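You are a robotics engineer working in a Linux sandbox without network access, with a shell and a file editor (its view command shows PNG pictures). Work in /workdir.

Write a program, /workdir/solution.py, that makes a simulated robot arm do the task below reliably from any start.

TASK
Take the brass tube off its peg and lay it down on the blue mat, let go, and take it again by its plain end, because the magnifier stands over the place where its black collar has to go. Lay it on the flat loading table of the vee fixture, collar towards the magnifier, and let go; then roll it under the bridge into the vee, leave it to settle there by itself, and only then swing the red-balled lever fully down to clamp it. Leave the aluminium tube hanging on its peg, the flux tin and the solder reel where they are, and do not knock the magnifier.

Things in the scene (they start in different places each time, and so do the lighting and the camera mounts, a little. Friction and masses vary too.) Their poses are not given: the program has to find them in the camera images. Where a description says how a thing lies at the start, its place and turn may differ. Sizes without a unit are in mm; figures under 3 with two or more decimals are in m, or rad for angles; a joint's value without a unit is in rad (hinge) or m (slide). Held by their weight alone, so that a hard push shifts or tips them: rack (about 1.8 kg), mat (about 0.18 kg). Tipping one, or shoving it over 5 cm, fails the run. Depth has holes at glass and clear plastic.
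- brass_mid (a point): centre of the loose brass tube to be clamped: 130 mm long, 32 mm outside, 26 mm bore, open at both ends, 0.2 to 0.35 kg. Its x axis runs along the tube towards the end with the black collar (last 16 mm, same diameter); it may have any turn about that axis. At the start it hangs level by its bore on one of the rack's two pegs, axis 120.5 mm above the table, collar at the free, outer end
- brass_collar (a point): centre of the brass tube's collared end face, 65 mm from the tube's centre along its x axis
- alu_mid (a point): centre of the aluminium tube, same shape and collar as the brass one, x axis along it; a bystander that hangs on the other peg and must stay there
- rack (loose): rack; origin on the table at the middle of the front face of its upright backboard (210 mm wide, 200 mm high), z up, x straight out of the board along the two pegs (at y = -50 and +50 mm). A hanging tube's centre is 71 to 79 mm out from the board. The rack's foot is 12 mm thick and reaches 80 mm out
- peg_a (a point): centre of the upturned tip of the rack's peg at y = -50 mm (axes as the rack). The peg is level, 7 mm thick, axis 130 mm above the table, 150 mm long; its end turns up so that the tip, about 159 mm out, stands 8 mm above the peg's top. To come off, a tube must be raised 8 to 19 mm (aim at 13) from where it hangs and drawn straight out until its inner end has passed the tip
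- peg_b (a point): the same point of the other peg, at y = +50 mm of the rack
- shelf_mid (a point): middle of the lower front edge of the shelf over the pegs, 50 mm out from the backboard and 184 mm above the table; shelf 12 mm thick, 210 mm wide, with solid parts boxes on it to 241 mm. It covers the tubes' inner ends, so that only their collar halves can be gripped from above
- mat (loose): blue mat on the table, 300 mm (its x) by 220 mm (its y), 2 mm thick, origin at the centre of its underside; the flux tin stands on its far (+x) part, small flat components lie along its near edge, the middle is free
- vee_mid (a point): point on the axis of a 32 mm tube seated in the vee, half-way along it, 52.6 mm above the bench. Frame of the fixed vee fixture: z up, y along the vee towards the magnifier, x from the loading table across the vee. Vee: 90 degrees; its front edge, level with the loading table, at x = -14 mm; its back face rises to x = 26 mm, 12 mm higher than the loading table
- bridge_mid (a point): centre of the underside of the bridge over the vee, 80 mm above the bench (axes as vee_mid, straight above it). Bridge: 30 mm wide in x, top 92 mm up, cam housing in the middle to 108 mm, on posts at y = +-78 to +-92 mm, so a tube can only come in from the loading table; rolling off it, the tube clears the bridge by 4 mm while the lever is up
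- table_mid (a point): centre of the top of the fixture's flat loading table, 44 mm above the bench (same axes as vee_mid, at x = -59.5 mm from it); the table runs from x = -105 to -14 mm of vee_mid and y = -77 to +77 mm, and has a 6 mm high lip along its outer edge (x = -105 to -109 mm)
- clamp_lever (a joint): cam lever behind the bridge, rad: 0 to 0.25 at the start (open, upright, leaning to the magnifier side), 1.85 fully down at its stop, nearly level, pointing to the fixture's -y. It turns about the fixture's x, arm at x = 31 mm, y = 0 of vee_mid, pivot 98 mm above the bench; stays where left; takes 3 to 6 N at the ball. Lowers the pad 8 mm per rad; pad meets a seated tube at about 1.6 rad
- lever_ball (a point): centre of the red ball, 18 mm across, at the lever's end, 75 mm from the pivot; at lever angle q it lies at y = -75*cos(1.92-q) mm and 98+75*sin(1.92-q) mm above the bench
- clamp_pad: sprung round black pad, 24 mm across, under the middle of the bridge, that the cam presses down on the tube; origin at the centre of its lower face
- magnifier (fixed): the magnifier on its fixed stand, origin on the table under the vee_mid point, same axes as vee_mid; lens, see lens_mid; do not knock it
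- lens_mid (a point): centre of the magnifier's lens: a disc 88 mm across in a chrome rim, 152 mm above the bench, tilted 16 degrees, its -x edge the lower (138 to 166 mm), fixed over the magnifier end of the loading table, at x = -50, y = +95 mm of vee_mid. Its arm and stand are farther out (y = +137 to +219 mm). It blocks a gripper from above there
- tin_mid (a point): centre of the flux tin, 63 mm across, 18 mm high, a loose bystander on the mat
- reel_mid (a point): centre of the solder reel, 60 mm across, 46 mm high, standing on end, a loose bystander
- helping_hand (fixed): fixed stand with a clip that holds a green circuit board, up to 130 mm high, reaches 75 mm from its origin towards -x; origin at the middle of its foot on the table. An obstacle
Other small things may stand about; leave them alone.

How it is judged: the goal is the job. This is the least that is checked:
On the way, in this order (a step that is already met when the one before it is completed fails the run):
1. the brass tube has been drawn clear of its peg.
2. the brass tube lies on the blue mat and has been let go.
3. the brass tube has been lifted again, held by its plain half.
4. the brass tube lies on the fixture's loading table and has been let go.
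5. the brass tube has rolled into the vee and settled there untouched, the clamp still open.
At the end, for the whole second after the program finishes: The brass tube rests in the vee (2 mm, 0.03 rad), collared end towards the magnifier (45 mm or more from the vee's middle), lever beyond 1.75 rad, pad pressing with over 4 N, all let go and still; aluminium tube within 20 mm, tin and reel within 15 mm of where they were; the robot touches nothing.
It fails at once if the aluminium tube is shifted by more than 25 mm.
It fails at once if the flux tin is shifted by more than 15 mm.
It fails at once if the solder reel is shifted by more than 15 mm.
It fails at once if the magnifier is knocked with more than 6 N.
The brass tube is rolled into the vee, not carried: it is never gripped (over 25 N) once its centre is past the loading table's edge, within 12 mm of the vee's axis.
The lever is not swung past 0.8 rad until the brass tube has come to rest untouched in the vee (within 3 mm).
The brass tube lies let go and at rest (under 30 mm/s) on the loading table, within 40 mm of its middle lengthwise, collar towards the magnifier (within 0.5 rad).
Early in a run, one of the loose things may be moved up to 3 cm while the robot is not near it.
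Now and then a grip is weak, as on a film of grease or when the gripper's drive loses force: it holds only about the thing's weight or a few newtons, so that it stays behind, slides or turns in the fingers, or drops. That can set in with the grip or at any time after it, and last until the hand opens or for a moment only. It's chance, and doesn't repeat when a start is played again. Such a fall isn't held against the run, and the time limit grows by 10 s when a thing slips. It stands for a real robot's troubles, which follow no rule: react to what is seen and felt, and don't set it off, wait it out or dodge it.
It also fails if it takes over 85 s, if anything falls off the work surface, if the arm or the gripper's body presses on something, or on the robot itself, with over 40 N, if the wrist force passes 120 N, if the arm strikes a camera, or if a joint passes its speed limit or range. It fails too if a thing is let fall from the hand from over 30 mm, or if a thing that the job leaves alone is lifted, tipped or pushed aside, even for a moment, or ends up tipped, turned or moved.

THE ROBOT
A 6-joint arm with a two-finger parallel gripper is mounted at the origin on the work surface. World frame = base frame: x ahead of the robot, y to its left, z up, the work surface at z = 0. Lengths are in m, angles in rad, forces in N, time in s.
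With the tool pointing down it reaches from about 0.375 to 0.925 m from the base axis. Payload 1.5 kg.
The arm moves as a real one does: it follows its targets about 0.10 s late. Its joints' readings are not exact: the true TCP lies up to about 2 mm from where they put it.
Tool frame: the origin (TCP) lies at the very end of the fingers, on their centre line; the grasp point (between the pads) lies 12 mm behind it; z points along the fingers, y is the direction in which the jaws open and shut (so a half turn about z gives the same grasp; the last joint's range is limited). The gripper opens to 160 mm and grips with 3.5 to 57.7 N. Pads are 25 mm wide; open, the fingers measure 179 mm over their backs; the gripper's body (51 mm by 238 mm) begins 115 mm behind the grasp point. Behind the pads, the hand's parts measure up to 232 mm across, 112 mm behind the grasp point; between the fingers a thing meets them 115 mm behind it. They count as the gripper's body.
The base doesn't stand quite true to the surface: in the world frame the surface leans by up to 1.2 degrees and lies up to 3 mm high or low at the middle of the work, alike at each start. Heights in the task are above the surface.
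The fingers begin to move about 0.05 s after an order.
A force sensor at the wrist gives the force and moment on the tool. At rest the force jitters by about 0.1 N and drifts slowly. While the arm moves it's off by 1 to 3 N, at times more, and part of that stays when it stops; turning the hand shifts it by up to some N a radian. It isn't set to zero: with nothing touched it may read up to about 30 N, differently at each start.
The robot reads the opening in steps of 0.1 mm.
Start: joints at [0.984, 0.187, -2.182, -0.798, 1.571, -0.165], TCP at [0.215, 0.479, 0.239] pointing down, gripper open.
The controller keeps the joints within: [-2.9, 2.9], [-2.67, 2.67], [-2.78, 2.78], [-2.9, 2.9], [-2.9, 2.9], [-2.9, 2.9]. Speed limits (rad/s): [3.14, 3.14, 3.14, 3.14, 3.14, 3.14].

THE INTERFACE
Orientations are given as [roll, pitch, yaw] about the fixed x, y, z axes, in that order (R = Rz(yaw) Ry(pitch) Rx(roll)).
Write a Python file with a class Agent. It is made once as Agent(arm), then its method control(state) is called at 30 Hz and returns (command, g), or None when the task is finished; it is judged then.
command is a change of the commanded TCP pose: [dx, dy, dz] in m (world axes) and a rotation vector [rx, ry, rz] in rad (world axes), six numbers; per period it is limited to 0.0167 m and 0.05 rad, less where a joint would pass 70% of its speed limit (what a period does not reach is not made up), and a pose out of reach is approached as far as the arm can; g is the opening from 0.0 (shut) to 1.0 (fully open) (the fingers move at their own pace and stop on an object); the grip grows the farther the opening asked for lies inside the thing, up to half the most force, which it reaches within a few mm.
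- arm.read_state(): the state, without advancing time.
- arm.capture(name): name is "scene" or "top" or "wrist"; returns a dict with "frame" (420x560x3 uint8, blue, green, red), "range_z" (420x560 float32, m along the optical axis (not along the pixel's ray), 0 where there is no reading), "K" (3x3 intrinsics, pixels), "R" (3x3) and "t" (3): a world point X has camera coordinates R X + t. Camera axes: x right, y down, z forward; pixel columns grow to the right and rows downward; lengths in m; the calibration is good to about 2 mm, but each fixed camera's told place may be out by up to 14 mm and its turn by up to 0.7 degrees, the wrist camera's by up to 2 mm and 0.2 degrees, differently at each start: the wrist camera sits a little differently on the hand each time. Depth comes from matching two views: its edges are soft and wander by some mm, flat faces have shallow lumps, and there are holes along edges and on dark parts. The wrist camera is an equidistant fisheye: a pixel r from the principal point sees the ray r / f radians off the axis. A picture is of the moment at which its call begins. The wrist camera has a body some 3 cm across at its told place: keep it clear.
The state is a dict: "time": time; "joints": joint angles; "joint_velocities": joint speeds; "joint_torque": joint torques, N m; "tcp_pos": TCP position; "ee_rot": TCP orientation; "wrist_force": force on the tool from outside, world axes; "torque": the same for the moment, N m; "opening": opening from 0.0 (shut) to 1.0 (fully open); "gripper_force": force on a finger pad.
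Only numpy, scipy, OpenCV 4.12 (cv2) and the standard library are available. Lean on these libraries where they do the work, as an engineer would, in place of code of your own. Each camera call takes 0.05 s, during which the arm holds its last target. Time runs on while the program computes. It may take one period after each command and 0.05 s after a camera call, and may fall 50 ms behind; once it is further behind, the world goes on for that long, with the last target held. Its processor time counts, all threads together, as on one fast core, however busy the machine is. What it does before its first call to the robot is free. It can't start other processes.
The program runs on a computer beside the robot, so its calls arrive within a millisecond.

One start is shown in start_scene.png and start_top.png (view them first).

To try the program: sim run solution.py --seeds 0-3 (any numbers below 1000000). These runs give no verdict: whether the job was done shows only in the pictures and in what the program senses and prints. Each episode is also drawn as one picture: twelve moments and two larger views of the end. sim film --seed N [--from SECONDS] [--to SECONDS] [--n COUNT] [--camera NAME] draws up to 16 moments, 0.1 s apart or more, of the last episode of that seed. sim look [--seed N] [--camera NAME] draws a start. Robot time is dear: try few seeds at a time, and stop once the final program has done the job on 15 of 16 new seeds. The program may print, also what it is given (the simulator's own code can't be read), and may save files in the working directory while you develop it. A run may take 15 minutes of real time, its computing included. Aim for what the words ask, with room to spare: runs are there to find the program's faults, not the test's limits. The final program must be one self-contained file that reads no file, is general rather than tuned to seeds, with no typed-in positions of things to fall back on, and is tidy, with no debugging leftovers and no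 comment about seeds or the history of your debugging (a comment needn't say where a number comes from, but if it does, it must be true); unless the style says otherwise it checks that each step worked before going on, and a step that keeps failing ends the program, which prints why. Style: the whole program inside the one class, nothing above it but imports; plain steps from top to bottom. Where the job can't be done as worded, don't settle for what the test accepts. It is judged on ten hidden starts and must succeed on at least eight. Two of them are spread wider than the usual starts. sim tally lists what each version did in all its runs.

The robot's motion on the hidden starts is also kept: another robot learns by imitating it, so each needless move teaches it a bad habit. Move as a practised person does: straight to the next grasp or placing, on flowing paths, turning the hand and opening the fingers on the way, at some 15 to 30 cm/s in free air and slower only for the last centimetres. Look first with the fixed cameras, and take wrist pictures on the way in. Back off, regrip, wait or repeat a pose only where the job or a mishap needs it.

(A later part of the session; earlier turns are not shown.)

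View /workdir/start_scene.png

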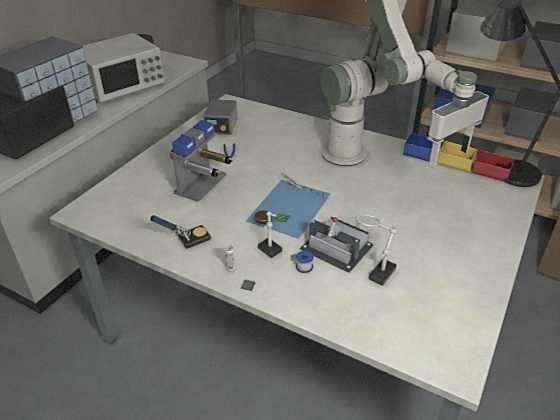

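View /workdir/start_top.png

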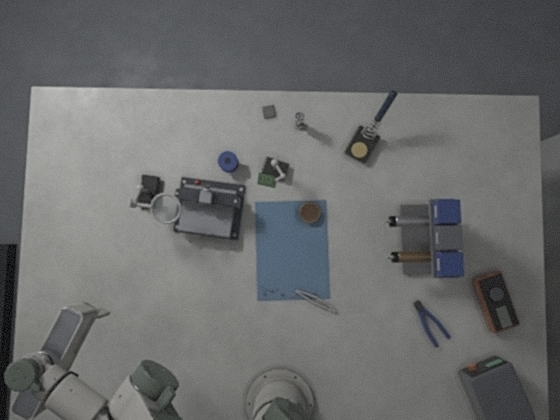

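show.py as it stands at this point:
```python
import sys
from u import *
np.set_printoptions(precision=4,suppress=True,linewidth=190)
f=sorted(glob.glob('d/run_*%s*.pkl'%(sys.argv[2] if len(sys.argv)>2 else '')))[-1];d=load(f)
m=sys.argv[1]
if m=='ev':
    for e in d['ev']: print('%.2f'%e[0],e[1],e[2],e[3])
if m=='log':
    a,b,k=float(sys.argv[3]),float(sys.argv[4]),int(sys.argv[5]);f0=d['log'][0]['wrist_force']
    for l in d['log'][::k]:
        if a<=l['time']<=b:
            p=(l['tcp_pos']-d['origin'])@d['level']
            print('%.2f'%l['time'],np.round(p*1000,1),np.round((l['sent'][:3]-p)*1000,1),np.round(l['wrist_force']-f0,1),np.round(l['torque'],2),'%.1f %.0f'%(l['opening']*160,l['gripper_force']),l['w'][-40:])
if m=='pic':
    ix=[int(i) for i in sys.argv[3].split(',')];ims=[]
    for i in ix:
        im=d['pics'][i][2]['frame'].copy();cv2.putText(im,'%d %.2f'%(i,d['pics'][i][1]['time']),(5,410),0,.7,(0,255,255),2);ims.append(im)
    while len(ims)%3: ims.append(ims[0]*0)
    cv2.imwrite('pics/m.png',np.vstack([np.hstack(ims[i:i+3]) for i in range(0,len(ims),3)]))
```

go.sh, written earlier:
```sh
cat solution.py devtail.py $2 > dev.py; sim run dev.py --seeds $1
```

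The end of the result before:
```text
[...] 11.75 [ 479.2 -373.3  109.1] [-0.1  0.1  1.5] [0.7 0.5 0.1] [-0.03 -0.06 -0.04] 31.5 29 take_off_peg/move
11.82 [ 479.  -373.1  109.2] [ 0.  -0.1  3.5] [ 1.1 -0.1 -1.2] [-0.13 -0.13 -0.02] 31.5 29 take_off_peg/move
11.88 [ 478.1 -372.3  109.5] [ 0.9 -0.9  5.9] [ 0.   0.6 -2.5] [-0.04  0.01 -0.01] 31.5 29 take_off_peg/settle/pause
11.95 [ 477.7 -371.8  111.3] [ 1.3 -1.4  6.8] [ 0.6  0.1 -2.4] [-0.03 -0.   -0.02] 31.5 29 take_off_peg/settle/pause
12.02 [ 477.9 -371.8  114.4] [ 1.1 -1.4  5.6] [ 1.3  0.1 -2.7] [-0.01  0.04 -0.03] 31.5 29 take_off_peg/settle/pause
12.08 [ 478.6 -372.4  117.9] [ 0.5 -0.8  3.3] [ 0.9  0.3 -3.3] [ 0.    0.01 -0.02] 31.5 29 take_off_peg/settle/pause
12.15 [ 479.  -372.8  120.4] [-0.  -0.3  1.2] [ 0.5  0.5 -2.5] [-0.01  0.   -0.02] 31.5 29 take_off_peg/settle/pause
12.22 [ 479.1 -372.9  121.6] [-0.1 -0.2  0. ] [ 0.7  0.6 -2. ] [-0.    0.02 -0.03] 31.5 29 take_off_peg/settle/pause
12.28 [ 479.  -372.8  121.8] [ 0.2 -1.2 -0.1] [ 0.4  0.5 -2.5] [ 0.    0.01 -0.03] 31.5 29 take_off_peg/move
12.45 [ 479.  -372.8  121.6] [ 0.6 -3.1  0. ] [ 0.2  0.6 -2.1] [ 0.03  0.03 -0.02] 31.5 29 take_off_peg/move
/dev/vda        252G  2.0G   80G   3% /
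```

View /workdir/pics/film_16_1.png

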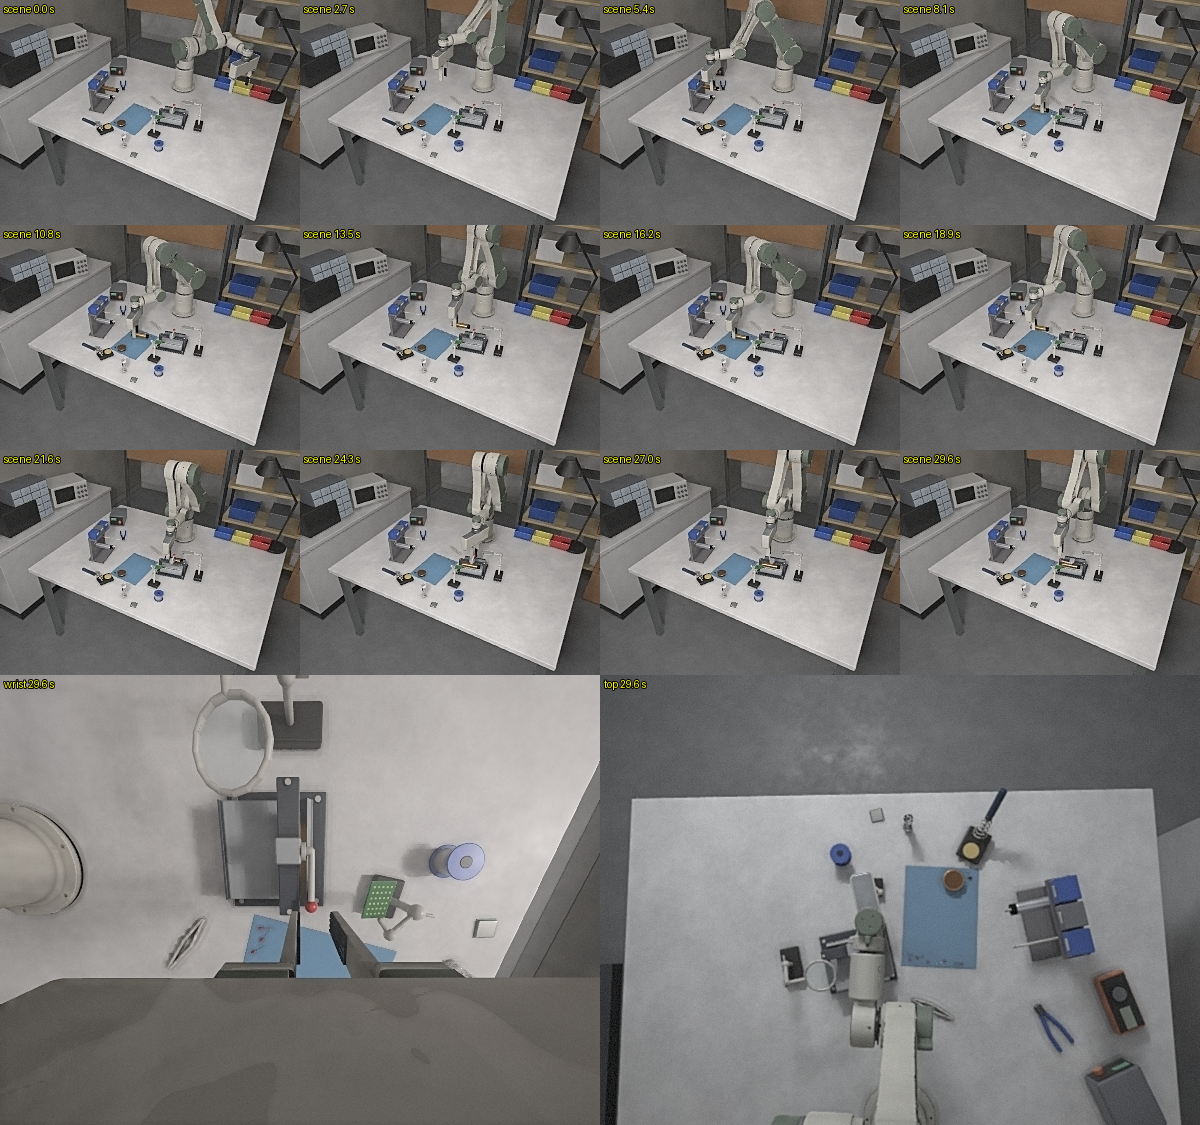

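```bash
cd /workdir; rm d/run_*; sh go.sh 1; python3 show.py ev; python3 show.py log '' 6.5 40 3
```

```text
seed 1: ran (31.1 s, 0.17 s of it while the program computed)
  peaks (forces smoothed over 0.04 s; joint_speed as a share of its limit): {'wrist_N': 29.55, 'joint_speed': 0.36}
  printed:
    The tube slipped on the way to the fixture.
    Done: the brass tube is clamped in the vee.
    /workdir/d/run_218130620.pkl fix [ 0.4716  0.1142 -0.0001  0.2059  0.    ] take_off_peg 3.1 lay_on_mat 7.0 load_fixture 9.4 roll_into_vee 22.1 clamp 24.9
seed 1 drawn, picture: /workdir/pics/film_17_1.png
1 run
0.10 1 fit_fixture [ 0.4625  0.1182 -0.0002  0.1869  0.    ]
0.10 1 find_tube [ 0.4811 -0.389   0.1192  1.7392  0.    ]
0.10 1 halt [ 0.2154  0.4772  0.2412  1.1489 -0.0065]
2.15 2 fit_fixture [ 0.4716  0.1142 -0.0001  0.2059  0.    ]
3.20 3 find_tube [ 0.4835 -0.3931  0.1196  1.7501  0.0088]
3.62 4 find_tube [ 0.4836 -0.3955  0.1197  1.7535  0.0012]
3.77 5 find_tube [ 0.4836 -0.3958  0.1197  1.757   0.0036]
5.55 6 find_tube [ 0.4824 -0.3964  0.1324  1.7677  0.0089]
5.55 6 see_held [-0.0226  0.0011  0.0107  0.      0.0092]
6.00 7 find_tube [ 0.4799 -0.377   0.1321  1.7666  0.0013]
6.00 7 see_held [-0.0226  0.0011  0.0107  0.      0.0093]
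6.45 8 find_tube [ 0.4707 -0.3244  0.1331  1.7694 -0.004 ]
6.45 8 see_held [-0.0228  0.001   0.0108  0.      0.0061]
6.93 9 find_tube [ 0.4599 -0.2675  0.133   1.7686 -0.0034]
6.93 9 see_held [-0.0229  0.0011  0.0107  0.      0.0065]
7.08 10 find_tube [ 0.4566 -0.2534  0.1331  1.7676 -0.0054]
7.08 10 see_held [-0.023   0.0011  0.0107  0.      0.0072]
7.08 10 free_spot [ 0.4875 -0.1375  0.0175  1.7671  0.    ]
7.57 11 find_tube [ 0.4644 -0.1918  0.1016  1.7703 -0.0024]
7.57 11 see_held [-0.0231  0.0012  0.0107  0.      0.0062]
7.78 12 find_tube [ 0.477  -0.1645  0.0707  1.7744  0.0047]
7.78 12 see_held [-0.0232  0.0011  0.0107  0.      0.0084]
8.63 13 find_tube [ 0.4878 -0.1373  0.018   1.7821  0.0066]
8.63 13 see_held [-0.0228  0.0011  0.0107  0.      0.0071]
9.45 14 find_tube [ 0.4868 -0.1388  0.0165  1.7821  0.003 ]
9.50 15 find_tube [ 0.4869 -0.1389  0.0165  1.7805  0.0051]
10.05 16 find_tube [ 0.4867 -0.1394  0.0169  1.7849  0.003 ]
10.23 17 find_tube [ 0.4865 -0.1395  0.017   1.781   0.0023]
11.62 18 find_tube [ 0.4824 -0.1363  0.0203  1.7826  0.0021]
11.62 18 see_held [ 0.0409  0.0014  0.0089  0.     -0.0022]
12.07 19 find_tube [ 0.4831 -0.1369  0.0745  1.7845 -0.0003]
12.07 19 see_held [ 0.0405  0.0014  0.0089  0.     -0.0028]
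12.55 20 find_tube [ 0.4687 -0.0892  0.1262  1.7815  0.0006]
12.55 20 see_held [ 0.0448  0.0015  0.0088  0.     -0.0016]
13.03 21 find_tube [0.4405 0.0076 0.1263 1.7784 0.001 ]
13.03 21 see_held [ 0.0494  0.0015  0.0089  0.     -0.0004]
13.03 21 halt [ 0.4492 -0.031   0.1173  1.7792  0.0019]
13.48 22 find_tube [0.4375 0.0168 0.1265 1.7801 0.0008]
13.48 22 see_held [ 0.0496  0.0015  0.0089  0.     -0.0006]
13.53 23 find_tube [0.4377 0.0167 0.1265 1.7803 0.0005]
13.53 23 see_held [ 0.0493  0.0015  0.0089  0.     -0.0012]
13.53 23 free_spot [ 0.4825 -0.1225  0.0174  1.7778  0.    ]
14.02 24 find_tube [ 0.453  -0.0291  0.127   1.7808  0.    ]
14.02 24 see_held [ 0.0505  0.0015  0.0088  0.     -0.0007]
14.47 25 find_tube [ 0.4818 -0.1207  0.1233  1.7798 -0.004 ]
14.47 25 see_held [ 0.0407  0.0016  0.0089  0.     -0.001 ]
14.47 25 halt [ 0.4929 -0.1653  0.1097  1.7752 -0.0024]
14.92 26 find_tube [ 0.4834 -0.1256  0.1189  1.7797 -0.0049]
14.92 26 see_held [ 0.0405  0.0016  0.0089  0.     -0.002 ]
14.92 26 free_spot [ 0.5025 -0.1275  0.0176  1.7762  0.    ]
15.33 27 find_tube [ 0.492  -0.1272  0.0838  1.7797 -0.0051]
15.33 27 see_held [ 0.0405  0.0015  0.0088  0.     -0.0023]
16.18 28 find_tube [ 0.5026 -0.1277  0.0174  1.7793 -0.0038]
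16.18 28 see_held [ 0.0406  0.0015  0.0088  0.     -0.0031]
17.00 29 find_tube [ 0.5063 -0.1293  0.017   1.7685  0.0013]
17.05 30 find_tube [ 0.5057 -0.1297  0.0169  1.768  -0.0008]
18.40 31 find_tube [ 0.5013 -0.1293  0.0208  1.7939 -0.0053]
18.40 31 see_held [ 0.0382  0.0023  0.0093  0.     -0.0084]
18.85 32 find_tube [ 0.5018 -0.1296  0.0751  1.7932 -0.0063]
18.85 32 see_held [ 0.0379  0.0023  0.0094  0.     -0.0086]
19.33 33 find_tube [ 0.4904 -0.1008  0.1417  1.7935 -0.0104]
19.33 33 see_held [ 0.0383  0.0024  0.0094  0.     -0.0086]
19.82 34 find_tube [ 0.4522 -0.009   0.14    1.7969 -0.0059]
19.82 34 see_held [ 0.04    0.0023  0.0093  0.     -0.0072]
20.30 35 find_tube [ 0.4269  0.0593  0.1211  1.8052 -0.0111]
20.30 35 see_held [ 0.0396  0.0024  0.0093  0.     -0.0087]
20.58 36 find_tube [ 0.4212  0.0723  0.0801  1.8044 -0.0096]
20.58 36 see_held [ 0.0393  0.0024  0.0093  0.     -0.0111]
21.30 37 find_tube [ 0.4154  0.1032  0.0606  1.8011 -0.0102]
21.30 37 see_held [ 0.0409  0.0024  0.0093  0.     -0.0099]
22.12 38 find_tube [0.4167 0.1055 0.0586 1.8039 0.0012]
24.90 39 tube_at_vee (np.float64(0.003888943929793382), np.float64(0.03988648811704274))
24.90 39 find_ball (array([0.0344, 0.0153, 0.1724]), np.float64(0.14647379444841913))
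25.32 40 find_ball (array([0.0339, 0.015 , 0.1723]), np.float64(0.14942670401257563))
28.55 40 halt [ 0.5223  0.0463  0.0971  1.7768 -0.0059]
29.63 41 find_ball (array([ 0.0334, -0.0763,  0.1039]), np.float64(1.8424256791344766))
6.55 [ 464.2 -287.7  122.1] [-3.1 17.7 -0.3] [-0.1 -2.2 -1.9] [-0.41  0.06 -0.04] 31.5 29 take_off_peg/move
6.65 [ 462.1 -271.9  121.9] [-3.3 13.7 -0. ] [ 0.9  1.2 -2.8] [ 0.2  -0.07 -0.01] 31.5 29 take_off_peg/move
6.75 [ 459.4 -260.2  121.7] [-2.7 13.8  0.2] [ 1.   0.7 -2.3] [ 0.06 -0.02 -0.02] 31.5 29 take_off_peg/move
6.85 [ 457.5 -248.9  122. ] [-3.1 14.2 -0.2] [ 0.3  0.7 -3.3] [-0.    0.02 -0.02] 31.5 29 take_off_peg/move
7.00 [ 454.3 -233.3  121.6] [-3.2 16.4  0.2] [ 0.6 -0.9 -3.6] [-0.06 -0.03 -0.03] 31.5 29 take_off_peg/move
7.15 [ 450.8 -215.5  121.4] [-0.9 16.4 -3.5] [-0.6  0.5 -3.6] [-0.05  0.12 -0.03] 31.5 29 lay_on_mat/put_on_mat/carry_to/move
7.25 [ 451.7 -201.8  120.4] [  0.6  15.  -11.1] [ 0.7  2.6 -1.5] [ 0.31 -0.07  0.  ] 31.5 29 lay_on_mat/put_on_mat/carry_to/move
7.35 [ 453.  -189.8  113. ] [  4.3  15.4 -16.9] [-1.8 -0.5 -1.5] [ 0.01  0.11 -0.02] 31.5 29 lay_on_mat/put_on_mat/carry_to/move
7.45 [ 457.7 -177.6  100.8] [  5.3  15.9 -19.3] [ 0.7  0.2 -0.6] [-0.03  0.05 -0.03] 31.5 29 lay_on_mat/put_on_mat/carry_to/move
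7.60 [ 463.7 -158.    77.9] [  7.8  15.1 -18. ] [ 1.6  3.  -6.2] [ 0.34 -0.14  0.01] 31.5 29 lay_on_mat/put_on_mat/carry_to/move
7.70 [ 472.2 -147.8   66.2] [  5.2  17.9 -19.3] [ 4.1 -1.1  0.1] [-0.03 -0.53 -0.  ] 31.5 29 lay_on_mat/put_on_mat/carry_to/move
7.85 [ 476.4 -128.    44.3] [  6.6  10.6 -14.9] [-4.4  1.5 -2.8] [ 0.08  0.49 -0.05] 31.5 29 lay_on_mat/put_on_mat/set_down/move
7.95 [ 483.6 -118.1   32.3] [  0.5   3.4 -11.8] [ 2.2  3.1 -2.6] [ 0.29 -0.05 -0.01] 31.5 29 lay_on_mat/put_on_mat/set_down/pause
8.05 [ 484.1 -113.9   21.2] [-0.  -0.9 -5.7] [-0.3  1.9 -3.8] [ 0.05 -0.   -0.02] 31.5 29 lay_on_mat/put_on_mat/set_down/pause
8.15 [ 483.9 -113.9   15.1] [ 0.1 -0.8 -2.4] [ 0.3 -0.1 -3.1] [-0.02  0.06 -0.02] 31.5 29 lay_on_mat/put_on_mat/set_down/move
8.25 [ 484.5 -113.8   12.9] [-0.5 -0.9 -1.6] [-0.  1. -3.] [ 0.05  0.   -0.02] 31.5 29 lay_on_mat/put_on_mat/set_down/move
8.35 [ 484.8 -114.4   12. ] [-0.8 -0.3 -2.6] [ 0.1  0.3 -2.4] [-0.    0.02 -0.02] 31.5 29 lay_on_mat/put_on_mat/set_down/move
8.45 [ 485.  -114.7   10.5] [-0.9 -0.  -3.1] [ 0.7  0.6 -2.7] [ 0.    0.01 -0.02] 31.5 29 lay_on_mat/put_on_mat/set_down/move
8.55 [ 484.6 -114.7    8.1] [-0.6 -0.  -2.7] [ 0.1  0.8 -2.4] [ 0.02  0.02 -0.02] 31.5 29 lay_on_mat/put_on_mat/set_down/move
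8.70 [ 484.9 -115.     5.7] [-0.8  0.3 -2.6] [-0.3  0.5  0.2] [-0.02  0.11 -0.03] 31.5 29 _on_mat/put_on_mat/set_down/settle/pause
8.80 [ 486.9 -115.8    5.7] [-2.8  1.1 -3.2] [-1.8  1.3 13.1] [ 0.19  0.51 -0.06] 31.5 29 _on_mat/put_on_mat/set_down/settle/pause
8.90 [ 487.9 -116.3    5.6] [-3.9  1.6 -3.3] [-2.4  1.4 16.7] [ 0.23  0.59 -0.06] 31.5 29 _on_mat/put_on_mat/set_down/settle/pause
9.00 [ 488.1 -116.3    5.6] [-4.   1.6 -3.3] [-2.3  1.3 16.6] [ 0.22  0.58 -0.06] 31.5 29 n_mat/look_after_letting_go/let_go/pause
9.10 [ 486.8 -115.7    3.8] [-2.7  1.  -1.4] [ 2.1 -0.6  1.8] [-0.1  -0.19 -0.02] 36.0 0 n_mat/look_after_letting_go/let_go/pause
9.20 [ 483.8 -114.5    1.2] [ 0.2 -0.2  3.9] [ 2.5  0.5 10.2] [-0.1  -0.18 -0.02] 47.9 6 lay_on_mat/look_after_letting_go/move
9.30 [ 482.  -114.1    1.2] [ 2.  -0.6 10.5] [1.4 0.4 0.6] [-0.18 -0.2  -0.07] 49.7 1 lay_on_mat/look_after_letting_go/move
9.40 [ 479.5 -112.9    5.5] [ 4.8 -3.1 26.7] [-0.2  0.9 -1.7] [-0.05  0.02 -0.02] 50.0 0 load_fixture/pick_up/reach_for/move
9.60 [ 477.1 -113.    19.2] [ 8.  -7.8 20.4] [-3.1  1.8 -5.9] [-0.01  0.32 -0.02] 53.3 0 load_fixture/pick_up/reach_for/move
9.70 [ 482.4 -118.    36. ] [  4.2 -11.2   8.8] [2.2 0.6 3.2] [-0.04 -0.14 -0.02] 55.7 0 load_fixture/pick_up/reach_for/move
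9.80 [ 482.2 -124.9   41.4] [  6.3 -15.1   8.1] [0.3 0.8 1.7] [ 0.03  0.01 -0.02] 56.0 0 load_fixture/pick_up/reach_for/move
9.90 [ 483.3 -135.8   44.8] [  7.1 -15.1   9.4] [-0.   0.1 -0.4] [-0.05  0.01 -0.02] 56.0 0 load_fixture/pick_up/reach_for/move
10.00 [ 485.4 -147.1   49.3] [  7.7 -19.2  10.9] [ 1.   0.9 -0.3] [-0.06  0.   -0.03] 56.0 0 load_fixture/pick_up/reach_for/move
10.15 [ 488.1 -160.    54.9] [  6.2 -13.    3.4] [0.3 2.8 0.3] [ 0.17  0.03 -0.02] 56.0 0 load_fixture/pick_up/reach_for/move
10.30 [ 491.5 -172.7   55.9] [  3.2  -3.8 -10.3] [0.5 0.1 1.6] [-0.05  0.09 -0.02] 56.0 0 load_fixture/pick_up/reach_for/move
10.40 [ 491.3 -175.4   45.6] [  3.2  -1.2 -11.4] [ 0.5 -0.7 -0.2] [-0.15  0.04 -0.03] 56.0 0 load_fixture/pick_up/reach_for/move
10.50 [ 489.8 -174.4   32.1] [ 4.7 -2.2 -8. ] [ 1.   0.5 -0.7] [-0.04  0.02 -0.03] 56.0 0 load_fixture/pick_up/reach_for/move
10.60 [ 489.4 -174.2   21.1] [ 5.1 -2.5 -5.7] [ 1.6  0.5 -0.5] [-0.06 -0.01 -0.02] 56.0 0 d_fixture/pick_up/reach_for/settle/pause
10.70 [ 489.3 -174.3   11.9] [ 5.2 -2.4 -2.3] [0.1 0.1 0.1] [-0.07  0.   -0.02] 56.0 0 d_fixture/pick_up/reach_for/settle/pause
10.80 [ 489.5 -174.3    5.7] [ 4.9 -2.3  0.8] [-0.2  1.1 -0.5] [-0.05  0.   -0.02] 56.0 0 d_fixture/pick_up/reach_for/settle/pause
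10.90 [ 490.  -174.6    2.7] [ 4.5 -2.   3.2] [0.6 0.7 0.1] [-0.05 -0.01 -0.03] 56.0 0 d_fixture/pick_up/reach_for/settle/pause
11.00 [ 490.3 -174.9    2.3] [ 4.1 -1.8  3.6] [ 0.3  0.1 -0.3] [-0.06  0.01 -0.02] 56.0 0 load_fixture/pick_up/close_on/pause
11.10 [ 490.8 -175.1    2.8] [ 3.6 -1.5  3.1] [-1.4  1.1 -2.3] [ 0.01  0.15 -0.03] 51.6 0 load_fixture/pick_up/close_on/pause
11.20 [ 496.5 -178.2    7.7] [-2.1  1.6 -1.8] [ 1.3 -0.   1.9] [-0.11 -0.1  -0.02] 34.1 0 load_fixture/pick_up/close_on/pause
11.30 [ 496.4 -178.3    7.8] [-2.   1.6 -1. ] [ 0.4 -0.1  3.1] [-0.17 -0.11 -0.05] 31.5 29 load_fixture/pick_up/move
11.40 [ 496.2 -178.2    7.8] [-1.8  1.5  2.6] [ 1.8 -0.6  2.9] [-0.21 -0.27 -0.05] 31.5 29 load_fixture/pick_up/move
11.50 [ 493.  -176.4    8.1] [ 1.4 -0.3  8. ] [-0.2  0.5 -4.3] [-0.14  0.04 -0.02] 31.5 29 load_fixture/pick_up/pause
11.65 [ 494.2 -177.    17.4] [0.2 0.3 9.9] [ 0.2 -0.4 -1.1] [-0.18 -0.05 -0.03] 31.5 29 load_fixture/put_on_table/carry_to/move
11.75 [ 492.5 -176.4   23.6] [ 1.9 -0.3 15.9] [-1.4  0.2 -4.1] [-0.17  0.21 -0.01] 31.5 29 load_fixture/put_on_table/carry_to/move
11.85 [ 493.3 -176.5   36.3] [ 1.1 -0.2 21. ] [-0.5  0.1 -1.8] [-0.19 -0.02 -0.03] 31.5 29 load_fixture/put_on_table/carry_to/move
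11.95 [ 492.7 -176.    52. ] [ 1.7 -0.7 25.2] [ 0.8  0.4 -2.9] [-0.13  0.01 -0.02] 31.5 29 load_fixture/put_on_table/carry_to/move
12.10 [ 494.8 -176.9   82.8] [-1.3  3.3 21.3] [ 1.6  1.5 -0.1] [-0.18 -0.01 -0.01] 31.5 29 load_fixture/put_on_table/carry_to/move
12.20 [ 489.6 -174.1   97.3] [ 1.   9.9 16.9] [-5.3  0.3 -4. ] [-0.29  0.68  0.03] 31.5 29 load_fixture/put_on_table/carry_to/move
12.30 [ 493.  -168.4  115.9] [-7.2 20.   1.8] [ 1.4 -2.1  1.1] [-0.45 -0.05 -0.03] 31.5 29 load_fixture/put_on_table/carry_to/move
12.40 [ 487.7 -153.1  120. ] [-7.7 23.8 -2.3] [ 1.1 -1.3 -0.1] [-0.25 -0.04 -0.03] 31.5 29 load_fixture/put_on_table/carry_to/move
12.50 [ 479.4 -132.6  117.3] [-7.8 30.9  0.3] [-1.   0.9 -1.6] [-0.12  0.03 -0.02] 31.5 29 load_fixture/put_on_table/carry_to/move
12.65 [ 472.3 -109.9  117.1] [-6.9 28.4  0.5] [ 1.6 -6.6 -1.5] [-1.01 -0.12 -0.03] 31.5 29 load_fixture/put_on_table/carry_to/move
12.75 [465.8 -84.7 117. ] [-6.3 22.4  0.6] [-1.   0.6 -1.9] [ 0.02  0.01 -0.02] 31.5 29 load_fixture/put_on_table/carry_to/move
12.85 [459.5 -65.5 117. ] [-5.8 22.3  0.6] [ 0.9  2.  -2.4] [-0.01 -0.06 -0.02] 31.5 29 load_fixture/put_on_table/carry_to/move
12.95 [454.1 -46.9 117.3] [-6.2 22.8  0.4] [ 1.2  0.9 -1.2] [-0.14 -0.04 -0.03] 31.5 29 load_fixture/put_on_table/carry_to/move
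13.10 [446.3 -23.  116.7] [ 3.  -8.   0.6] [-2.   8.1 -2.8] [ 0.66  0.22 -0.02] 31.5 29 load_fixture/put_on_table/settle/pause
13.20 [448.7 -30.2 117.8] [ 0.5 -0.8 -0.5] [ 0.6 -1.3 -1.2] [-0.37 -0.1  -0.03] 31.5 29 load_fixture/put_on_table/settle/pause
13.30 [449.4 -31.3 117.8] [-0.1  0.3 -0.5] [ 0.3 -0.2 -2.4] [-0.33  0.01 -0.02] 31.5 29 load_fixture/put_on_table/settle/pause
13.40 [449.3 -31.3 117.6] [-0.   0.3 -0.3] [ 0.3  0.2 -2.4] [-0.17 -0.   -0.02] 31.5 29 load_fixture/put_on_table/settle/pause
13.60 [449.3 -31.3 117.4] [ 2.3 -6.8  0.2] [ 0.1  1.3 -2.3] [-0.07  0.03 -0.02] 31.5 29 load_fixture/put_on_mat/carry_to/move
13.70 [450.9 -36.  117.3] [  4.7 -14.8   0.5] [-0.3  1.1 -3.7] [-0.08  0.03 -0.02] 31.5 29 load_fixture/put_on_mat/carry_to/move
13.80 [454.8 -47.4 117.5] [  6.7 -21.7   0.5] [ 0.4  0.4 -2.9] [-0.05  0.02 -0.03] 31.5 29 load_fixture/put_on_mat/carry_to/move
13.90 [460.6 -65.1 118. ] [  7.  -23.    0.2] [ 0.9  0.5 -2.5] [-0.14 -0.01 -0.03] 31.5 29 load_fixture/put_on_mat/carry_to/move
14.05 [469.6 -93.7 118.4] [  7.2 -23.   -0.3] [ 1.6 -4.4 -1.5] [-0.63 -0.14 -0.06] 31.5 29 load_fixture/put_on_mat/carry_to/move
14.15 [ 473.9 -109.6  117.1] [  9.  -26.1   1.1] [ 1.5  1.2 -3.4] [-0.07  0.05 -0.02] 31.5 29 load_fixture/put_on_mat/carry_to/move
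14.25 [ 482.1 -131.8  118. ] [  6.5 -21.6  -1.4] [1.2 0.6 0. ] [-0.02 -0.16 -0.04] 31.5 29 load_fixture/put_on_mat/carry_to/move
14.35 [ 487.9 -150.8  117.3] [  4.3 -14.1  -8.5] [ 0.2 -0.8 -1.3] [-0.26 -0.02 -0.03] 31.5 29 load_fixture/put_on_mat/carry_to/move
14.50 [ 492.5 -167.1  105.8] [0.5 1.8 3.9] [ 1.6 -0.7 -5.2] [-0.45 -0.26 -0.04] 31.5 29 load_fixture/put_on_mat/settle/pause
14.60 [ 490.1 -164.5  104.6] [ 2.8 -0.8  5.1] [-0.5  3.2 -4.2] [ 0.1   0.16 -0.01] 31.5 29 load_fixture/put_on_mat/settle/pause
14.70 [ 493.1 -165.6  109.9] [-0.2  0.2 -0.2] [ 0.7 -0.3 -1.7] [-0.24  0.   -0.03] 31.5 29 load_fixture/put_on_mat/settle/pause
14.80 [ 493.2 -165.   110.1] [-0.3 -0.3 -0.4] [ 0.5  0.3 -2.6] [-0.18 -0.02 -0.02] 31.5 29 load_fixture/put_on_mat/settle/pause
14.95 [ 493.  -164.9  109.9] [ 1.  -0.5 -4.6] [ 0.   0.3 -2.8] [-0.16 -0.01 -0.03] 31.5 29 load_fixture/put_on_mat/carry_to/move
15.05 [ 494.6 -165.4  107.8] [  1.9  -0.1 -13.3] [ 0.3  1.2 -1. ] [-0.09 -0.05 -0.02] 31.5 29 load_fixture/put_on_mat/carry_to/move
15.15 [ 496.8 -166.1   97.8] [  3.9   0.2 -20.5] [ 0.  -0.3 -1.9] [-0.13 -0.01 -0.03] 31.5 29 load_fixture/put_on_mat/carry_to/move
< truncated lines 163-168 >
...ure/put_on_mat/set_down/move
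15.90 [ 512.6 -167.3   13.3] [-0.4  0.5 -2.4] [ 0.2  0.5 -2.8] [-0.16 -0.02 -0.02] 31.5 29 load_fixture/put_on_mat/set_down/move
16.00 [ 512.8 -167.3   11.9] [-0.6  0.5 -3. ] [ 0.3 -0.2 -2.3] [-0.16 -0.02 -0.02] 31.5 29 load_fixture/put_on_mat/set_down/move
16.10 [ 512.5 -167.1    9.4] [-0.3  0.3 -2.5] [ 0.   0.  -2.6] [-0.15 -0.02 -0.02] 31.5 29 load_fixture/put_on_mat/set_down/move
16.25 [ 513.9 -167.7    7.9] [-1.6  0.9 -3.3] [-1.3  1.2  7.3] [0.07 0.32 0.  ] 31.5 29 fixture/put_on_mat/set_down/settle/pause
16.35 [ 515.8 -168.6    7.8] [-3.5  1.8 -3.9] [-2.1  1.2 15.6] [0.2  0.51 0.02] 31.5 29 fixture/put_on_mat/set_down/settle/pause
16.45 [ 516.7 -169.1    7.8] [-4.5  2.3 -3.9] [-2.1  1.6 18.5] [0.25 0.6  0.03] 31.5 29 fixture/put_on_mat/set_down/settle/pause
16.55 [ 516.9 -169.1    7.8] [-4.6  2.4 -3.9] [-2.6  1.8 18.2] [0.24 0.58 0.03] 31.5 29 xture/look_after_letting_go/let_go/pause
16.65 [ 515.2 -168.2    5.6] [-2.9  1.4 -1.7] [ 2.5 -0.7  2.8] [-0.13 -0.22 -0.03] 36.0 0 xture/look_after_letting_go/let_go/pause
16.75 [ 509.8 -166.1    1.4] [ 2.5 -0.7  5.2] [-0.  -0.5  3.7] [-0.24  0.01 -0.05] 47.9 1 load_fixture/look_after_letting_go/move
16.85 [ 508.8 -165.     1.5] [ 3.5 -1.8 11.8] [ 0.6  0.7 -0.4] [-0.07 -0.05 -0.04] 49.7 0 load_fixture/look_after_letting_go/move
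16.95 [ 507.2 -164.2    6.2] [ 5.2 -2.6 25.6] [-0.1  0.3  0.2] [-0.05  0.02 -0.02] 50.0 0 load_fixture/pick_up/reach_for/move
17.15 [ 505.5 -164.    19.7] [ 7.1 -2.9 12.4] [-1.7  1.4 -5.4] [-0.04  0.29 -0.03] 53.3 0 load_fixture/pick_up/reach_for/move
17.25 [ 511.  -165.5   31. ] [ 1.9 -1.4 -5.2] [2.1 0.1 3.4] [-0.09 -0.17 -0.02] 55.7 0 load_fixture/pick_up/reach_for/move
17.35 [ 509.2 -164.8   25. ] [ 4.  -2.2 -8.2] [ 0.4  0.4 -0.4] [-0.03  0.01 -0.02] 56.0 0 d_fixture/pick_up/reach_for/settle/pause
17.45 [ 507.6 -164.5   13.6] [ 5.6 -2.5 -3.2] [0.1 0.3 0.4] [-0.1   0.03 -0.02] 56.0 0 d_fixture/pick_up/reach_for/settle/pause
17.55 [ 506.7 -163.6    4.9] [ 6.4 -3.4  2. ] [ 0.4  1.3 -1.5] [-0.03  0.01 -0.02] 56.0 0 d_fixture/pick_up/reach_for/settle/pause
17.65 [ 507.4 -164.2    1.6] [ 5.7 -2.8  4.3] [-1.9  0.4  5.2] [0.08 0.26 0.04] 56.0 2 d_fixture/pick_up/reach_for/settle/pause
17.75 [ 508.6 -164.6    1.5] [ 4.5 -2.4  4.4] [-0.4  1.1  3.4] [0.16 0.12 0.02] 56.0 2 d_fixture/pick_up/reach_for/settle/pause
17.85 [ 508.8 -164.5    1.6] [ 4.4 -2.5  4.4] [1.3 1.7 2.6] [ 0.03 -0.4  -0.05] 55.2 1 load_fixture/pick_up/close_on/pause
17.95 [ 513.2 -167.4    6. ] [-0.   0.4  0. ] [ 1.1 -0.3  0.7] [-0.16 -0.06 -0.02] 40.4 0 load_fixture/pick_up/close_on/pause
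18.05 [ 514.3 -167.8    7.2] [-1.2  0.8 -1.2] [0.7 0.6 2.7] [-0.11 -0.17 -0.03] 31.7 29 load_fixture/pick_up/close_on/pause
18.15 [ 514.3 -167.8    7.2] [-1.2  0.8  1.8] [1.  0.3 2.7] [-0.09 -0.2  -0.04] 31.7 29 load_fixture/pick_up/move
18.25 [ 512.2 -166.9    7.4] [ 0.9 -0.1  6.8] [ 0.6  0.3 -2.2] [-0.12  0.   -0.03] 31.7 29 load_fixture/pick_up/pause
18.35 [ 511.  -166.2   11.4] [ 2.1 -0.7 12.8] [ 0.3  1.  -3. ] [-0.12  0.02 -0.03] 31.7 29 load_fixture/put_on_table/carry_to/move
18.50 [ 512.  -166.8   20.8] [ 1.1 -0.2 14.3] [-0.1  0.6 -4.2] [-0.16 -0.03 -0.02] 31.7 29 load_fixture/put_on_table/carry_to/move
18.60 [ 511.9 -166.2   31.9] [ 1.2 -0.8 18.9] [ 0.4  1.  -2.7] [-0.12 -0.11 -0.03] 31.7 29 load_fixture/put_on_table/carry_to/move
18.70 [ 511.4 -166.4   46.2] [ 1.7 -0.6 24.4] [ 0.6 -0.5 -3.4] [-0.19 -0.03 -0.02] 31.7 29 load_fixture/put_on_table/carry_to/move
18.80 [ 511.5 -166.3   65.6] [ 1.6 -0.7 33.9] [ 0.5  0.6 -2.4] [-0.16 -0.02 -0.03] 31.7 29 load_fixture/put_on_table/carry_to/move
18.95 [ 509.9 -165.9   90.9] [ 2.   1.9 26.5] [ 0.8  0.2 -8.5] [-0.2   0.   -0.02] 31.7 29 load_fixture/put_on_table/carry_to/move
19.05 [ 511.8 -164.6  114.9] [-3.6  9.8 12.6] [2.9 0.6 0.2] [-0.15 -0.4  -0.05] 31.7 29 load_fixture/put_on_table/carry_to/move
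19.15 [ 510.1 -158.8  128.9] [-8.3 19.3  1.9] [ 1.4 -1.8 -2.6] [-0.22 -0.15 -0.03] 31.7 29 load_fixture/put_on_table/carry_to/move
19.25 [ 503.3 -144.4  132.9] [-9.2 23.5 -2. ] [ 2.3 -1.3 -0.6] [-0.29 -0.08 -0.03] 31.7 29 load_fixture/put_on_table/carry_to/move
19.40 [ 490.8 -118.9  130. ] [-8.1 25.7  0.9] [ 1.6 -2.1 -4.5] [-0.28 -0.09 -0.03] 31.7 29 load_fixture/put_on_table/carry_to/move
19.50 [484.  -97.1 130.9] [-8.9 22.3 -0. ] [ 1.1  5.  -1.4] [ 0.33 -0.12 -0.03] 31.7 29 load_fixture/put_on_table/carry_to/move
19.60 [474.3 -78.5 130. ] [-7.  22.2  0.8] [-0.5 -0.4 -2. ] [-0.19  0.03 -0.02] 31.7 29 load_fixture/put_on_table/carry_to/move
19.70 [467.5 -60.2 130.6] [-7.7 22.4  0.3] [-0.7 -1.4 -1.8] [-0.22 -0.02 -0.02] 31.7 29 load_fixture/put_on_table/carry_to/move
19.85 [456.4 -33.2 130.4] [-8.1 23.1  0.4] [-1.   4.2 -3.2] [0.33 0.13 0.  ] 31.7 29 load_fixture/put_on_table/carry_to/move
19.95 [451.1 -17.  131.6] [-9.7 23.5 -2.7] [ 1.4  1.1 -1.7] [-0.07 -0.15 -0.04] 31.7 29 load_fixture/put_on_table/carry_to/move
20.05 [442.2   2.6 130. ] [-5.2 14.6 -9.7] [-1.6  0.3 -2.7] [-0.21  0.13 -0.02] 31.7 29 load_fixture/put_on_table/carry_to/move
20.15 [439.2  15.  125.1] [ -4.1   6.6 -20. ] [-0.6  1.3 -0.4] [-0.08  0.01 -0.02] 31.7 29 load_fixture/put_on_table/carry_to/move
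20.25 [437.5  21.  111.8] [ -3.3   5.1 -30.2] [ 0.7  2.3 -1.2] [-0.02  0.02 -0.03] 31.7 29 load_fixture/put_on_table/move
20.40 [435.9  24.   89. ] [ -3.3   9.6 -16.5] [ 0.1 -0.7  1. ] [-0.23 -0.13 -0.03] 31.7 29 load_fixture/put_on_table/move
20.50 [432.4  30.6  73.7] [-2.  13.8 -5.8] [-0.8 -0.5 -5.3] [-0.33  0.17 -0.01] 31.7 29 load_fixture/put_on_table/move
20.65 [430.3  44.2  67.3] [-2.8 13.8 -5.7] [-0.8 -1.5 -3.1] [-0.33  0.12 -0.03] 31.7 29 load_fixture/put_on_table/set_down/pause
20.75 [429.5  56.6  64. ] [-3.   6.1 -5.4] [-0.2  3.1 -3.2] [ 0.19  0.02 -0.02] 31.7 29 load_fixture/put_on_table/set_down/move
20.85 [426.8  62.2  59.5] [-0.4  1.6 -3.2] [-0.2  0.9 -3.2] [-0.06  0.02 -0.02] 31.7 29 load_fixture/put_on_table/set_down/move
20.95 [426.6  63.8  57. ] [-0.2  0.  -2.3] [ 0.3  0.3 -3.1] [-0.14 -0.03 -0.03] 31.7 29 load_fixture/put_on_table/set_down/move
21.05 [426.5  63.7  55.3] [-0.2  0.1 -2.7] [ 0.5  0.3 -2.5] [-0.16 -0.01 -0.03] 31.7 29 load_fixture/put_on_table/set_down/move
21.15 [426.5  63.7  53.5] [-0.1  0.1 -2.8] [ 0.5  0.3 -3.3] [-0.17 -0.02 -0.03] 31.7 29 load_fixture/put_on_table/set_down/move
21.25 [426.1  63.7  51.3] [ 0.3  0.1 -3.4] [ 0.4  0.3 -3. ] [-0.15 -0.01 -0.03] 31.7 29 xture/put_on_table/set_down/settle/pause
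21.40 [425.9  63.8  48.8] [ 0.4 -0.  -2. ] [-2.3  0.5  4. ] [-0.07  0.52 -0.  ] 31.7 29 xture/put_on_table/set_down/settle/pause
21.50 [428.   63.7  48.7] [-1.6  0.1 -2.4] [-2.4  0.6 12.2] [-0.05  0.54  0.02] 31.7 29 xture/put_on_table/set_down/settle/pause
21.60 [428.8  63.7  48.7] [-2.4  0.1 -2.4] [-2.3  0.5 14.1] [-0.02  0.6   0.02] 31.7 29 xture/put_on_table/set_down/settle/pause
21.70 [428.8  63.7  48.7] [-2.5  0.1 -2.4] [-2.3  0.5 13.5] [-0.03  0.67  0.02] 31.7 29 xture/look_after_letting_go/let_go/pause
21.80 [426.   63.7  45.4] [0.4 0.1 0.9] [ 0.2  0.5 -0.8] [-0.08  0.07 -0.02] 41.3 0 xture/look_after_letting_go/let_go/pause
21.90 [423.7  64.   43.8] [ 2.6 -0.2  7.1] [-0.1  0.8 -0.7] [-0.03  0.02 -0.02] 48.9 0 load_fixture/look_after_letting_go/move
22.00 [423.5  63.9  46.6] [ 2.9 -0.1 12.2] [ 0.2  0.5 -1. ] [-0.04  0.01 -0.02] 49.8 0 load_fixture/look_after_letting_go/move
22.15 [424.5  64.   59.3] [ 0.3  0.7 15.2] [0.6 0.9 2. ] [-0.05 -0.01 -0.02] 50.0 0 roll_into_vee/move
22.25 [422.2  63.7  69. ] [-2.   3.8 12.1] [ 0.5 -0.5  0.2] [-0.16  0.14 -0.02] 40.4 0 roll_into_vee/move
22.35 [421.1  65.7  80. ] [-8.5  6.3  4.1] [-0.1 -1.5  1.6] [-0.16  0.01 -0.02] 21.5 0 roll_into_vee/move
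22.45 [413.7  70.1  83.6] [-10.3   7.5   1.6] [ 1.3 -0.5  0.7] [-0.1  -0.01 -0.03] 4.7 0 roll_into_vee/move
22.55 [403.7  75.6  84.1] [-9.5  7.5  2.2] [ 0.5  0.1 -0.8] [-0.07  0.03 -0.04] 1.5 0 roll_into_vee/move
22.65 [394.6  81.2  85.2] [-8.   6.5 -0. ] [-0.5 -1.   1.2] [-0.06  0.04 -0.05] 1.1 0 roll_into_vee/move
22.75 [387.   86.3  85.3] [-5.   4.2 -5.6] [ 0.5 -0.1  0.6] [-0.03  0.07 -0.06] 1.1 0 roll_into_vee/move
22.85 [382.3  89.6  81.3] [ -1.8   1.8 -11.2] [0.3 0.9 0.8] [-0.02  0.08 -0.05] 1.1 0 roll_into_vee/pause
22.95 [380.2  90.9  72.4] [  0.2   0.5 -11.4] [0.6 1.  1.9] [-0.03  0.05 -0.06] 1.1 0 roll_into_vee/pause
23.05 [378.7  90.8  61.4] [ 4.3  1.1 -5.3] [ 0.3  0.4 -1.1] [-0.06  0.03 -0.05] 1.1 0 roll_into_vee/move
23.15 [378.8  91.1  54.1] [8.8 1.8 0.9] [-0.5 -0.2 -0.9] [-0.07  0.06 -0.05] 1.1 0 roll_into_vee/move
23.25 [384.   92.1  52.7] [10.2  2.1  2.2] [-0.1 -0.2  0.3] [-0.07  0.02 -0.06] 1.1 0 roll_into_vee/move
23.35 [390.6  93.7  53.1] [10.5  2.   1.8] [-2.3 -0.4  1.6] [-0.1   0.44 -0.04] 1.1 1 roll_into_vee/move
23.45 [398.   95.2  53.9] [9.9 1.9 1. ] [-0.6  0.6  0.9] [-0.07  0.12 -0.05] 1.1 0 roll_into_vee/move
23.55 [404.8  96.7  54.1] [9.9 1.8 0.9] [-0.5  0.2  0.6] [-0.07  0.15 -0.05] 1.1 0 roll_into_vee/move
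23.65 [411.5  98.1  54. ] [10.1  1.8  0.9] [-1.5  0.   0.5] [-0.07  0.15 -0.05] 1.1 0 roll_into_vee/move
23.75 [418.2  99.6  53.9] [9.5 1.6 1. ] [-0.5 -0.2  0.5] [-0.07  0.14 -0.05] 1.1 0 roll_into_vee/pause
23.85 [424.4 100.9  53.6] [7.  1.1 1.4] [ 0.1 -0.3  0.5] [-0.06  0.1  -0.06] 1.1 0 roll_into_vee/pause
23.95 [428.3 101.9  53.2] [3.1 0.2 5.9] [0.3 1.2 0.3] [-0.02  0.15 -0.04] 1.8 0 roll_into_vee/move
24.05 [428.2 102.   55.4] [ 0.7 -0.5 11.3] [-0.3  0.8 -0.9] [-0.    0.08 -0.05] 16.7 0 roll_into_vee/move
24.15 [426.8 101.8  62.5] [-1.7 -1.  15.1] [0.1 0.4 0.3] [-0.05 -0.   -0.05] 34.8 0 roll_into_vee/move
24.25 [422.9 101.5  72.8] [-1.4 -1.5 16.3] [ 0.6 -0.2  0.9] [-0.05  0.03 -0.06] 39.3 0 roll_into_vee/move
24.35 [419.2 100.8  84.7] [ 0.1 -1.1 17.2] [ 0.1 -1.6  0.1] [-0.06  0.04 -0.06] 39.9 0 roll_into_vee/move
24.45 [416.1 100.4  97. ] [ 2.5 -0.4 19.1] [ 0.4 -0.4  0.5] [-0.06  0.05 -0.07] 40.1 0 roll_into_vee/move
24.55 [413.9 100.3 110.5] [ 5.4  0.4 21. ] [-0.1 -0.1 -1.1] [-0.06  0.07 -0.05] 40.1 0 roll_into_vee/move
24.65 [414.1 100.5 125.7] [ 6.   1.1 21.4] [-0.3  1.7 -1.2] [-0.07  0.03 -0.04] 40.1 0 roll_into_vee/move
24.75 [415.2 101.2 141.6] [ 5.8  1.2 21. ] [ 1.8  1.4 -2.5] [-0.06  0.01 -0.04] 40.1 0 roll_into_vee/move
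24.85 [415.7 102.  157.1] [ 7.8  2.  24. ] [0.6 0.4 0.8] [-0.06  0.02 -0.04] 40.1 0 clamp/move
25.00 [416.8 102.8 174.9] [16.1  5.2 17.5] [ 0.6 -2.  -3.2] [-0.23  0.09 -0.03] 40.1 0 clamp/move
25.10 [425.7 106.8 188.9] [21.8  7.2  7.1] [ 1.7 -0.6  3.2] [-0.12 -0.01 -0.02] 40.1 0 clamp/move
25.20 [439.6 112.4 195.1] [26.3  9.1  1.7] [-0.1 -0.1  0.8] [-0.09  0.09 -0.02] 40.1 0 clamp/move
25.35 [464.4 122.3 195.4] [25.9  9.1  1. ] [2.7 1.7 0.1] [ 0.07 -0.24 -0.01] 40.1 0 clamp/move
25.45 [479.4 129.5 193.9] [19.9  5.5 -1.3] [ 1.6  2.1 -1. ] [ 0.17 -0.13 -0.02] 40.1 0 clamp/move
25.55 [493.2 134.2 192. ] [ 8.8  1.9 -6. ] [ 2.2  1.3 -0. ] [ 0.09 -0.14 -0.01] 40.1 0 clamp/move
25.65 [496.7 135.6 184.8] [ 5.1  0.4 -6.8] [ 0.4  1.  -0.1] [-0.01 -0.03 -0.02] 40.1 0 clamp/move
25.75 [497.8 135.6 177.1] [ 4.   0.3 -5.7] [ 0.7  0.4 -0.4] [-0.08 -0.02 -0.02] 40.1 0 clamp/settle/pause
25.85 [497.3 135.6 169.4] [ 4.4  0.3 -1.9] [ 1.   0.7 -0.3] [-0.06  0.01 -0.03] 40.1 0 clamp/settle/pause
25.95 [497.6 135.7 164.9] [4.  0.1 1.3] [0.7 0.8 0.2] [-0.05  0.01 -0.03] 40.1 0 clamp/settle/pause
26.05 [498.3 135.8 163.5] [3.4 0.  2.7] [ 1.   0.1 -0.1] [-0.07  0.01 -0.03] 40.1 0 clamp/settle/pause
26.15 [498.7 135.9 163.9] [ 2.9 -0.1  2.3] [-0.4  0.1 -0.1] [-0.07  0.07 -0.02] 39.2 0 clamp/close_on/pause
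26.25 [501.9 136.2 166.3] [-0.2 -0.3 -0. ] [ 1.8 -0.1  0.3] [-0.07 -0.04 -0.03] 24.5 0 clamp/close_on/pause
26.35 [503.  136.4 167.1] [-1.3 -0.5 -0.9] [ 2.8  0.4 -1.3] [ 0.05 -0.5  -0.03] 16.7 29 clamp/close_on/pause
26.45 [502.9 136.4 167.1] [-0.6 -3.8 -0.4] [ 2.9  1.3 -0.7] [ 0.18 -0.68 -0.03] 16.7 29 clamp/swing/move
26.55 [503.1 135.8 167.2] [ 0.5 -9.  -0.1] [ 2.4  5.  -0.9] [ 1.05 -0.6  -0.03] 16.7 29 clamp/swing/move
26.65 [504.2 131.  168. ] [  1.1 -12.6  -0.8] [-2.3  5.8  5.8] [ 1.27  0.64 -0.04] 16.7 29 clamp/swing/move
26.75 [506.  122.9 168.6] [  1.2 -13.2  -2.3] [-6.   4.8  9.5] [ 1.11  1.37 -0.01] 16.7 29 clamp/swing/move
26.85 [507.8 113.4 168.3] [  1.  -12.3  -3.8] [-3.7  4.2  6.5] [ 0.97  0.73 -0.01] 16.7 29 clamp/swing/move
26.95 [509.7 104.4 166.8] [  0.8 -11.6  -5.2] [-2.5  4.6  6.5] [ 0.86  0.65 -0.01] 16.7 29 clamp/swing/move
27.05 [511.5  95.5 164.2] [  0.6 -10.6  -6.5] [-2.5  4.   6.5] [ 0.72  0.6  -0.01] 16.7 29 clamp/swing/move
27.15 [513.2  87.1 160.5] [ 0.3 -9.6 -7.8] [-1.7  2.   5.8] [ 0.59  0.54 -0.01] 16.7 29 clamp/swing/move
27.25 [514.9  79.2 155.8] [ 0.1 -8.4 -8.9] [-1.9  2.3  6.2] [ 0.45  0.52 -0.02] 16.7 29 clamp/swing/move
27.35 [516.4  72.  150.2] [-0.2 -7.1 -9.8] [-2.   1.5  6.1] [ 0.33  0.48 -0.02] 16.7 29 clamp/swing/move
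27.45 [517.8  65.5 143.8] [ -0.5  -5.8 -10.7] [-1.3  1.5  4.5] [ 0.21  0.46 -0.02] 16.7 29 clamp/swing/move
27.55 [519.   59.9 136.7] [ -0.8  -4.3 -11.1] [-0.8 -0.   5.5] [ 0.1   0.41 -0.02] 16.7 29 clamp/swing/move
27.65 [519.9  55.2 129.1] [-1.2 -2.5 -9.8] [-0.4 -0.1  4.6] [ 0.04  0.26 -0.02] 16.7 29 clamp/swing/move
27.75 [520.6  51.9 122.2] [-1.6 -0.9 -7.6] [-0.5  0.6  4.9] [ 0.01  0.1  -0.02] 16.7 29 clamp/swing/move
27.85 [521.  50. 117.] [-1.8  0.2 -5.4] [ 1.1 -0.1  4.9] [-0.15 -0.22 -0.03] 16.7 29 clamp/swing/move
27.95 [521.3  48.9 113.6] [-1.9  0.6 -4.9] [ 1.5 -1.5  5.1] [-0.38 -0.34 -0.03] 16.7 29 clamp/swing/move
28.05 [521.4  48.2 110.8] [-1.9  0.7 -5.1] [ 2.  -1.5  5.5] [-0.49 -0.3  -0.03] 16.7 29 clamp/swing/move
28.15 [521.6  47.6 107.9] [-2.   0.9 -5.2] [ 1.9 -1.2  5.7] [-0.53 -0.27 -0.04] 16.7 29 clamp/swing/move
28.25 [521.7  47.1 105. ] [-2.1  1.1 -5.2] [ 1.5 -2.3  5.5] [-0.58 -0.27 -0.03] 16.7 29 clamp/swing/move
28.35 [521.8  46.6 102. ] [-2.1  1.3 -5.2] [ 2.  -2.4  5.5] [-0.61 -0.27 -0.02] 16.7 29 clamp/swing/move
28.45 [521.9  46.3  99. ] [-2.2  1.5 -4.7] [ 1.5 -2.6  5.7] [-0.64 -0.26 -0.03] 16.7 29 clamp/swing/pause
28.55 [522.3  46.3  97.1] [0. 0. 0.] [-9.6 -1.8 23. ] [-0.43  2.39 -0.01] 16.7 29 clamp/let_go/pause
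28.65 [520.8  46.9  95. ] [ 1.5 -0.6  2.1] [ 0.7  0.8 -0.2] [ 0.1  -0.07 -0.02] 21.2 0 clamp/let_go/pause
28.75 [521.2  46.4  96. ] [ 1.  -0.1  5.6] [1.3 0.8 1.2] [-0.01 -0.11 -0.02] 30.6 0 clamp/move
28.85 [521.   46.2  99. ] [ 1.3  0.1 10.6] [ 0.5  0.5 -0.8] [-0.02  0.01 -0.02] 31.8 0 clamp/move
28.95 [521.2  46.  106.7] [ 1.1  0.3 14.5] [ 0.1  0.5 -0.5] [-0.07 -0.01 -0.02] 32.0 0 clamp/move
29.05 [521.8  46.  118.3] [ 0.4  0.3 14.8] [ 1.3  0.7 -0.9] [-0.06  0.   -0.02] 32.0 0 clamp/move
29.15 [522.3  46.  131. ] [-0.   0.2 14.1] [ 0.4  0.6 -0.2] [-0.04  0.01 -0.03] 32.0 0 clamp/move
29.25 [522.2  46.  143.2] [ 0.   0.3 11.6] [-0.5  0.9 -0.6] [-0.05  0.02 -0.02] 32.0 0 clamp/settle/pause
29.35 [522.8  46.  154.3] [-0.5  0.3  6.2] [0.6 0.3 0.6] [-0.05  0.   -0.02] 32.0 0 clamp/settle/pause
29.45 [523.1  46.  161.1] [-0.8  0.3  1. ] [0.5 0.6 0.9] [-0.05  0.01 -0.02] 32.0 0 clamp/settle/pause
29.55 [522.9  46.  163. ] [-0.7  0.3 -0.9] [0.5 0.8 0.8] [-0.04  0.   -0.03] 32.0 0 clamp/settle/pause
```

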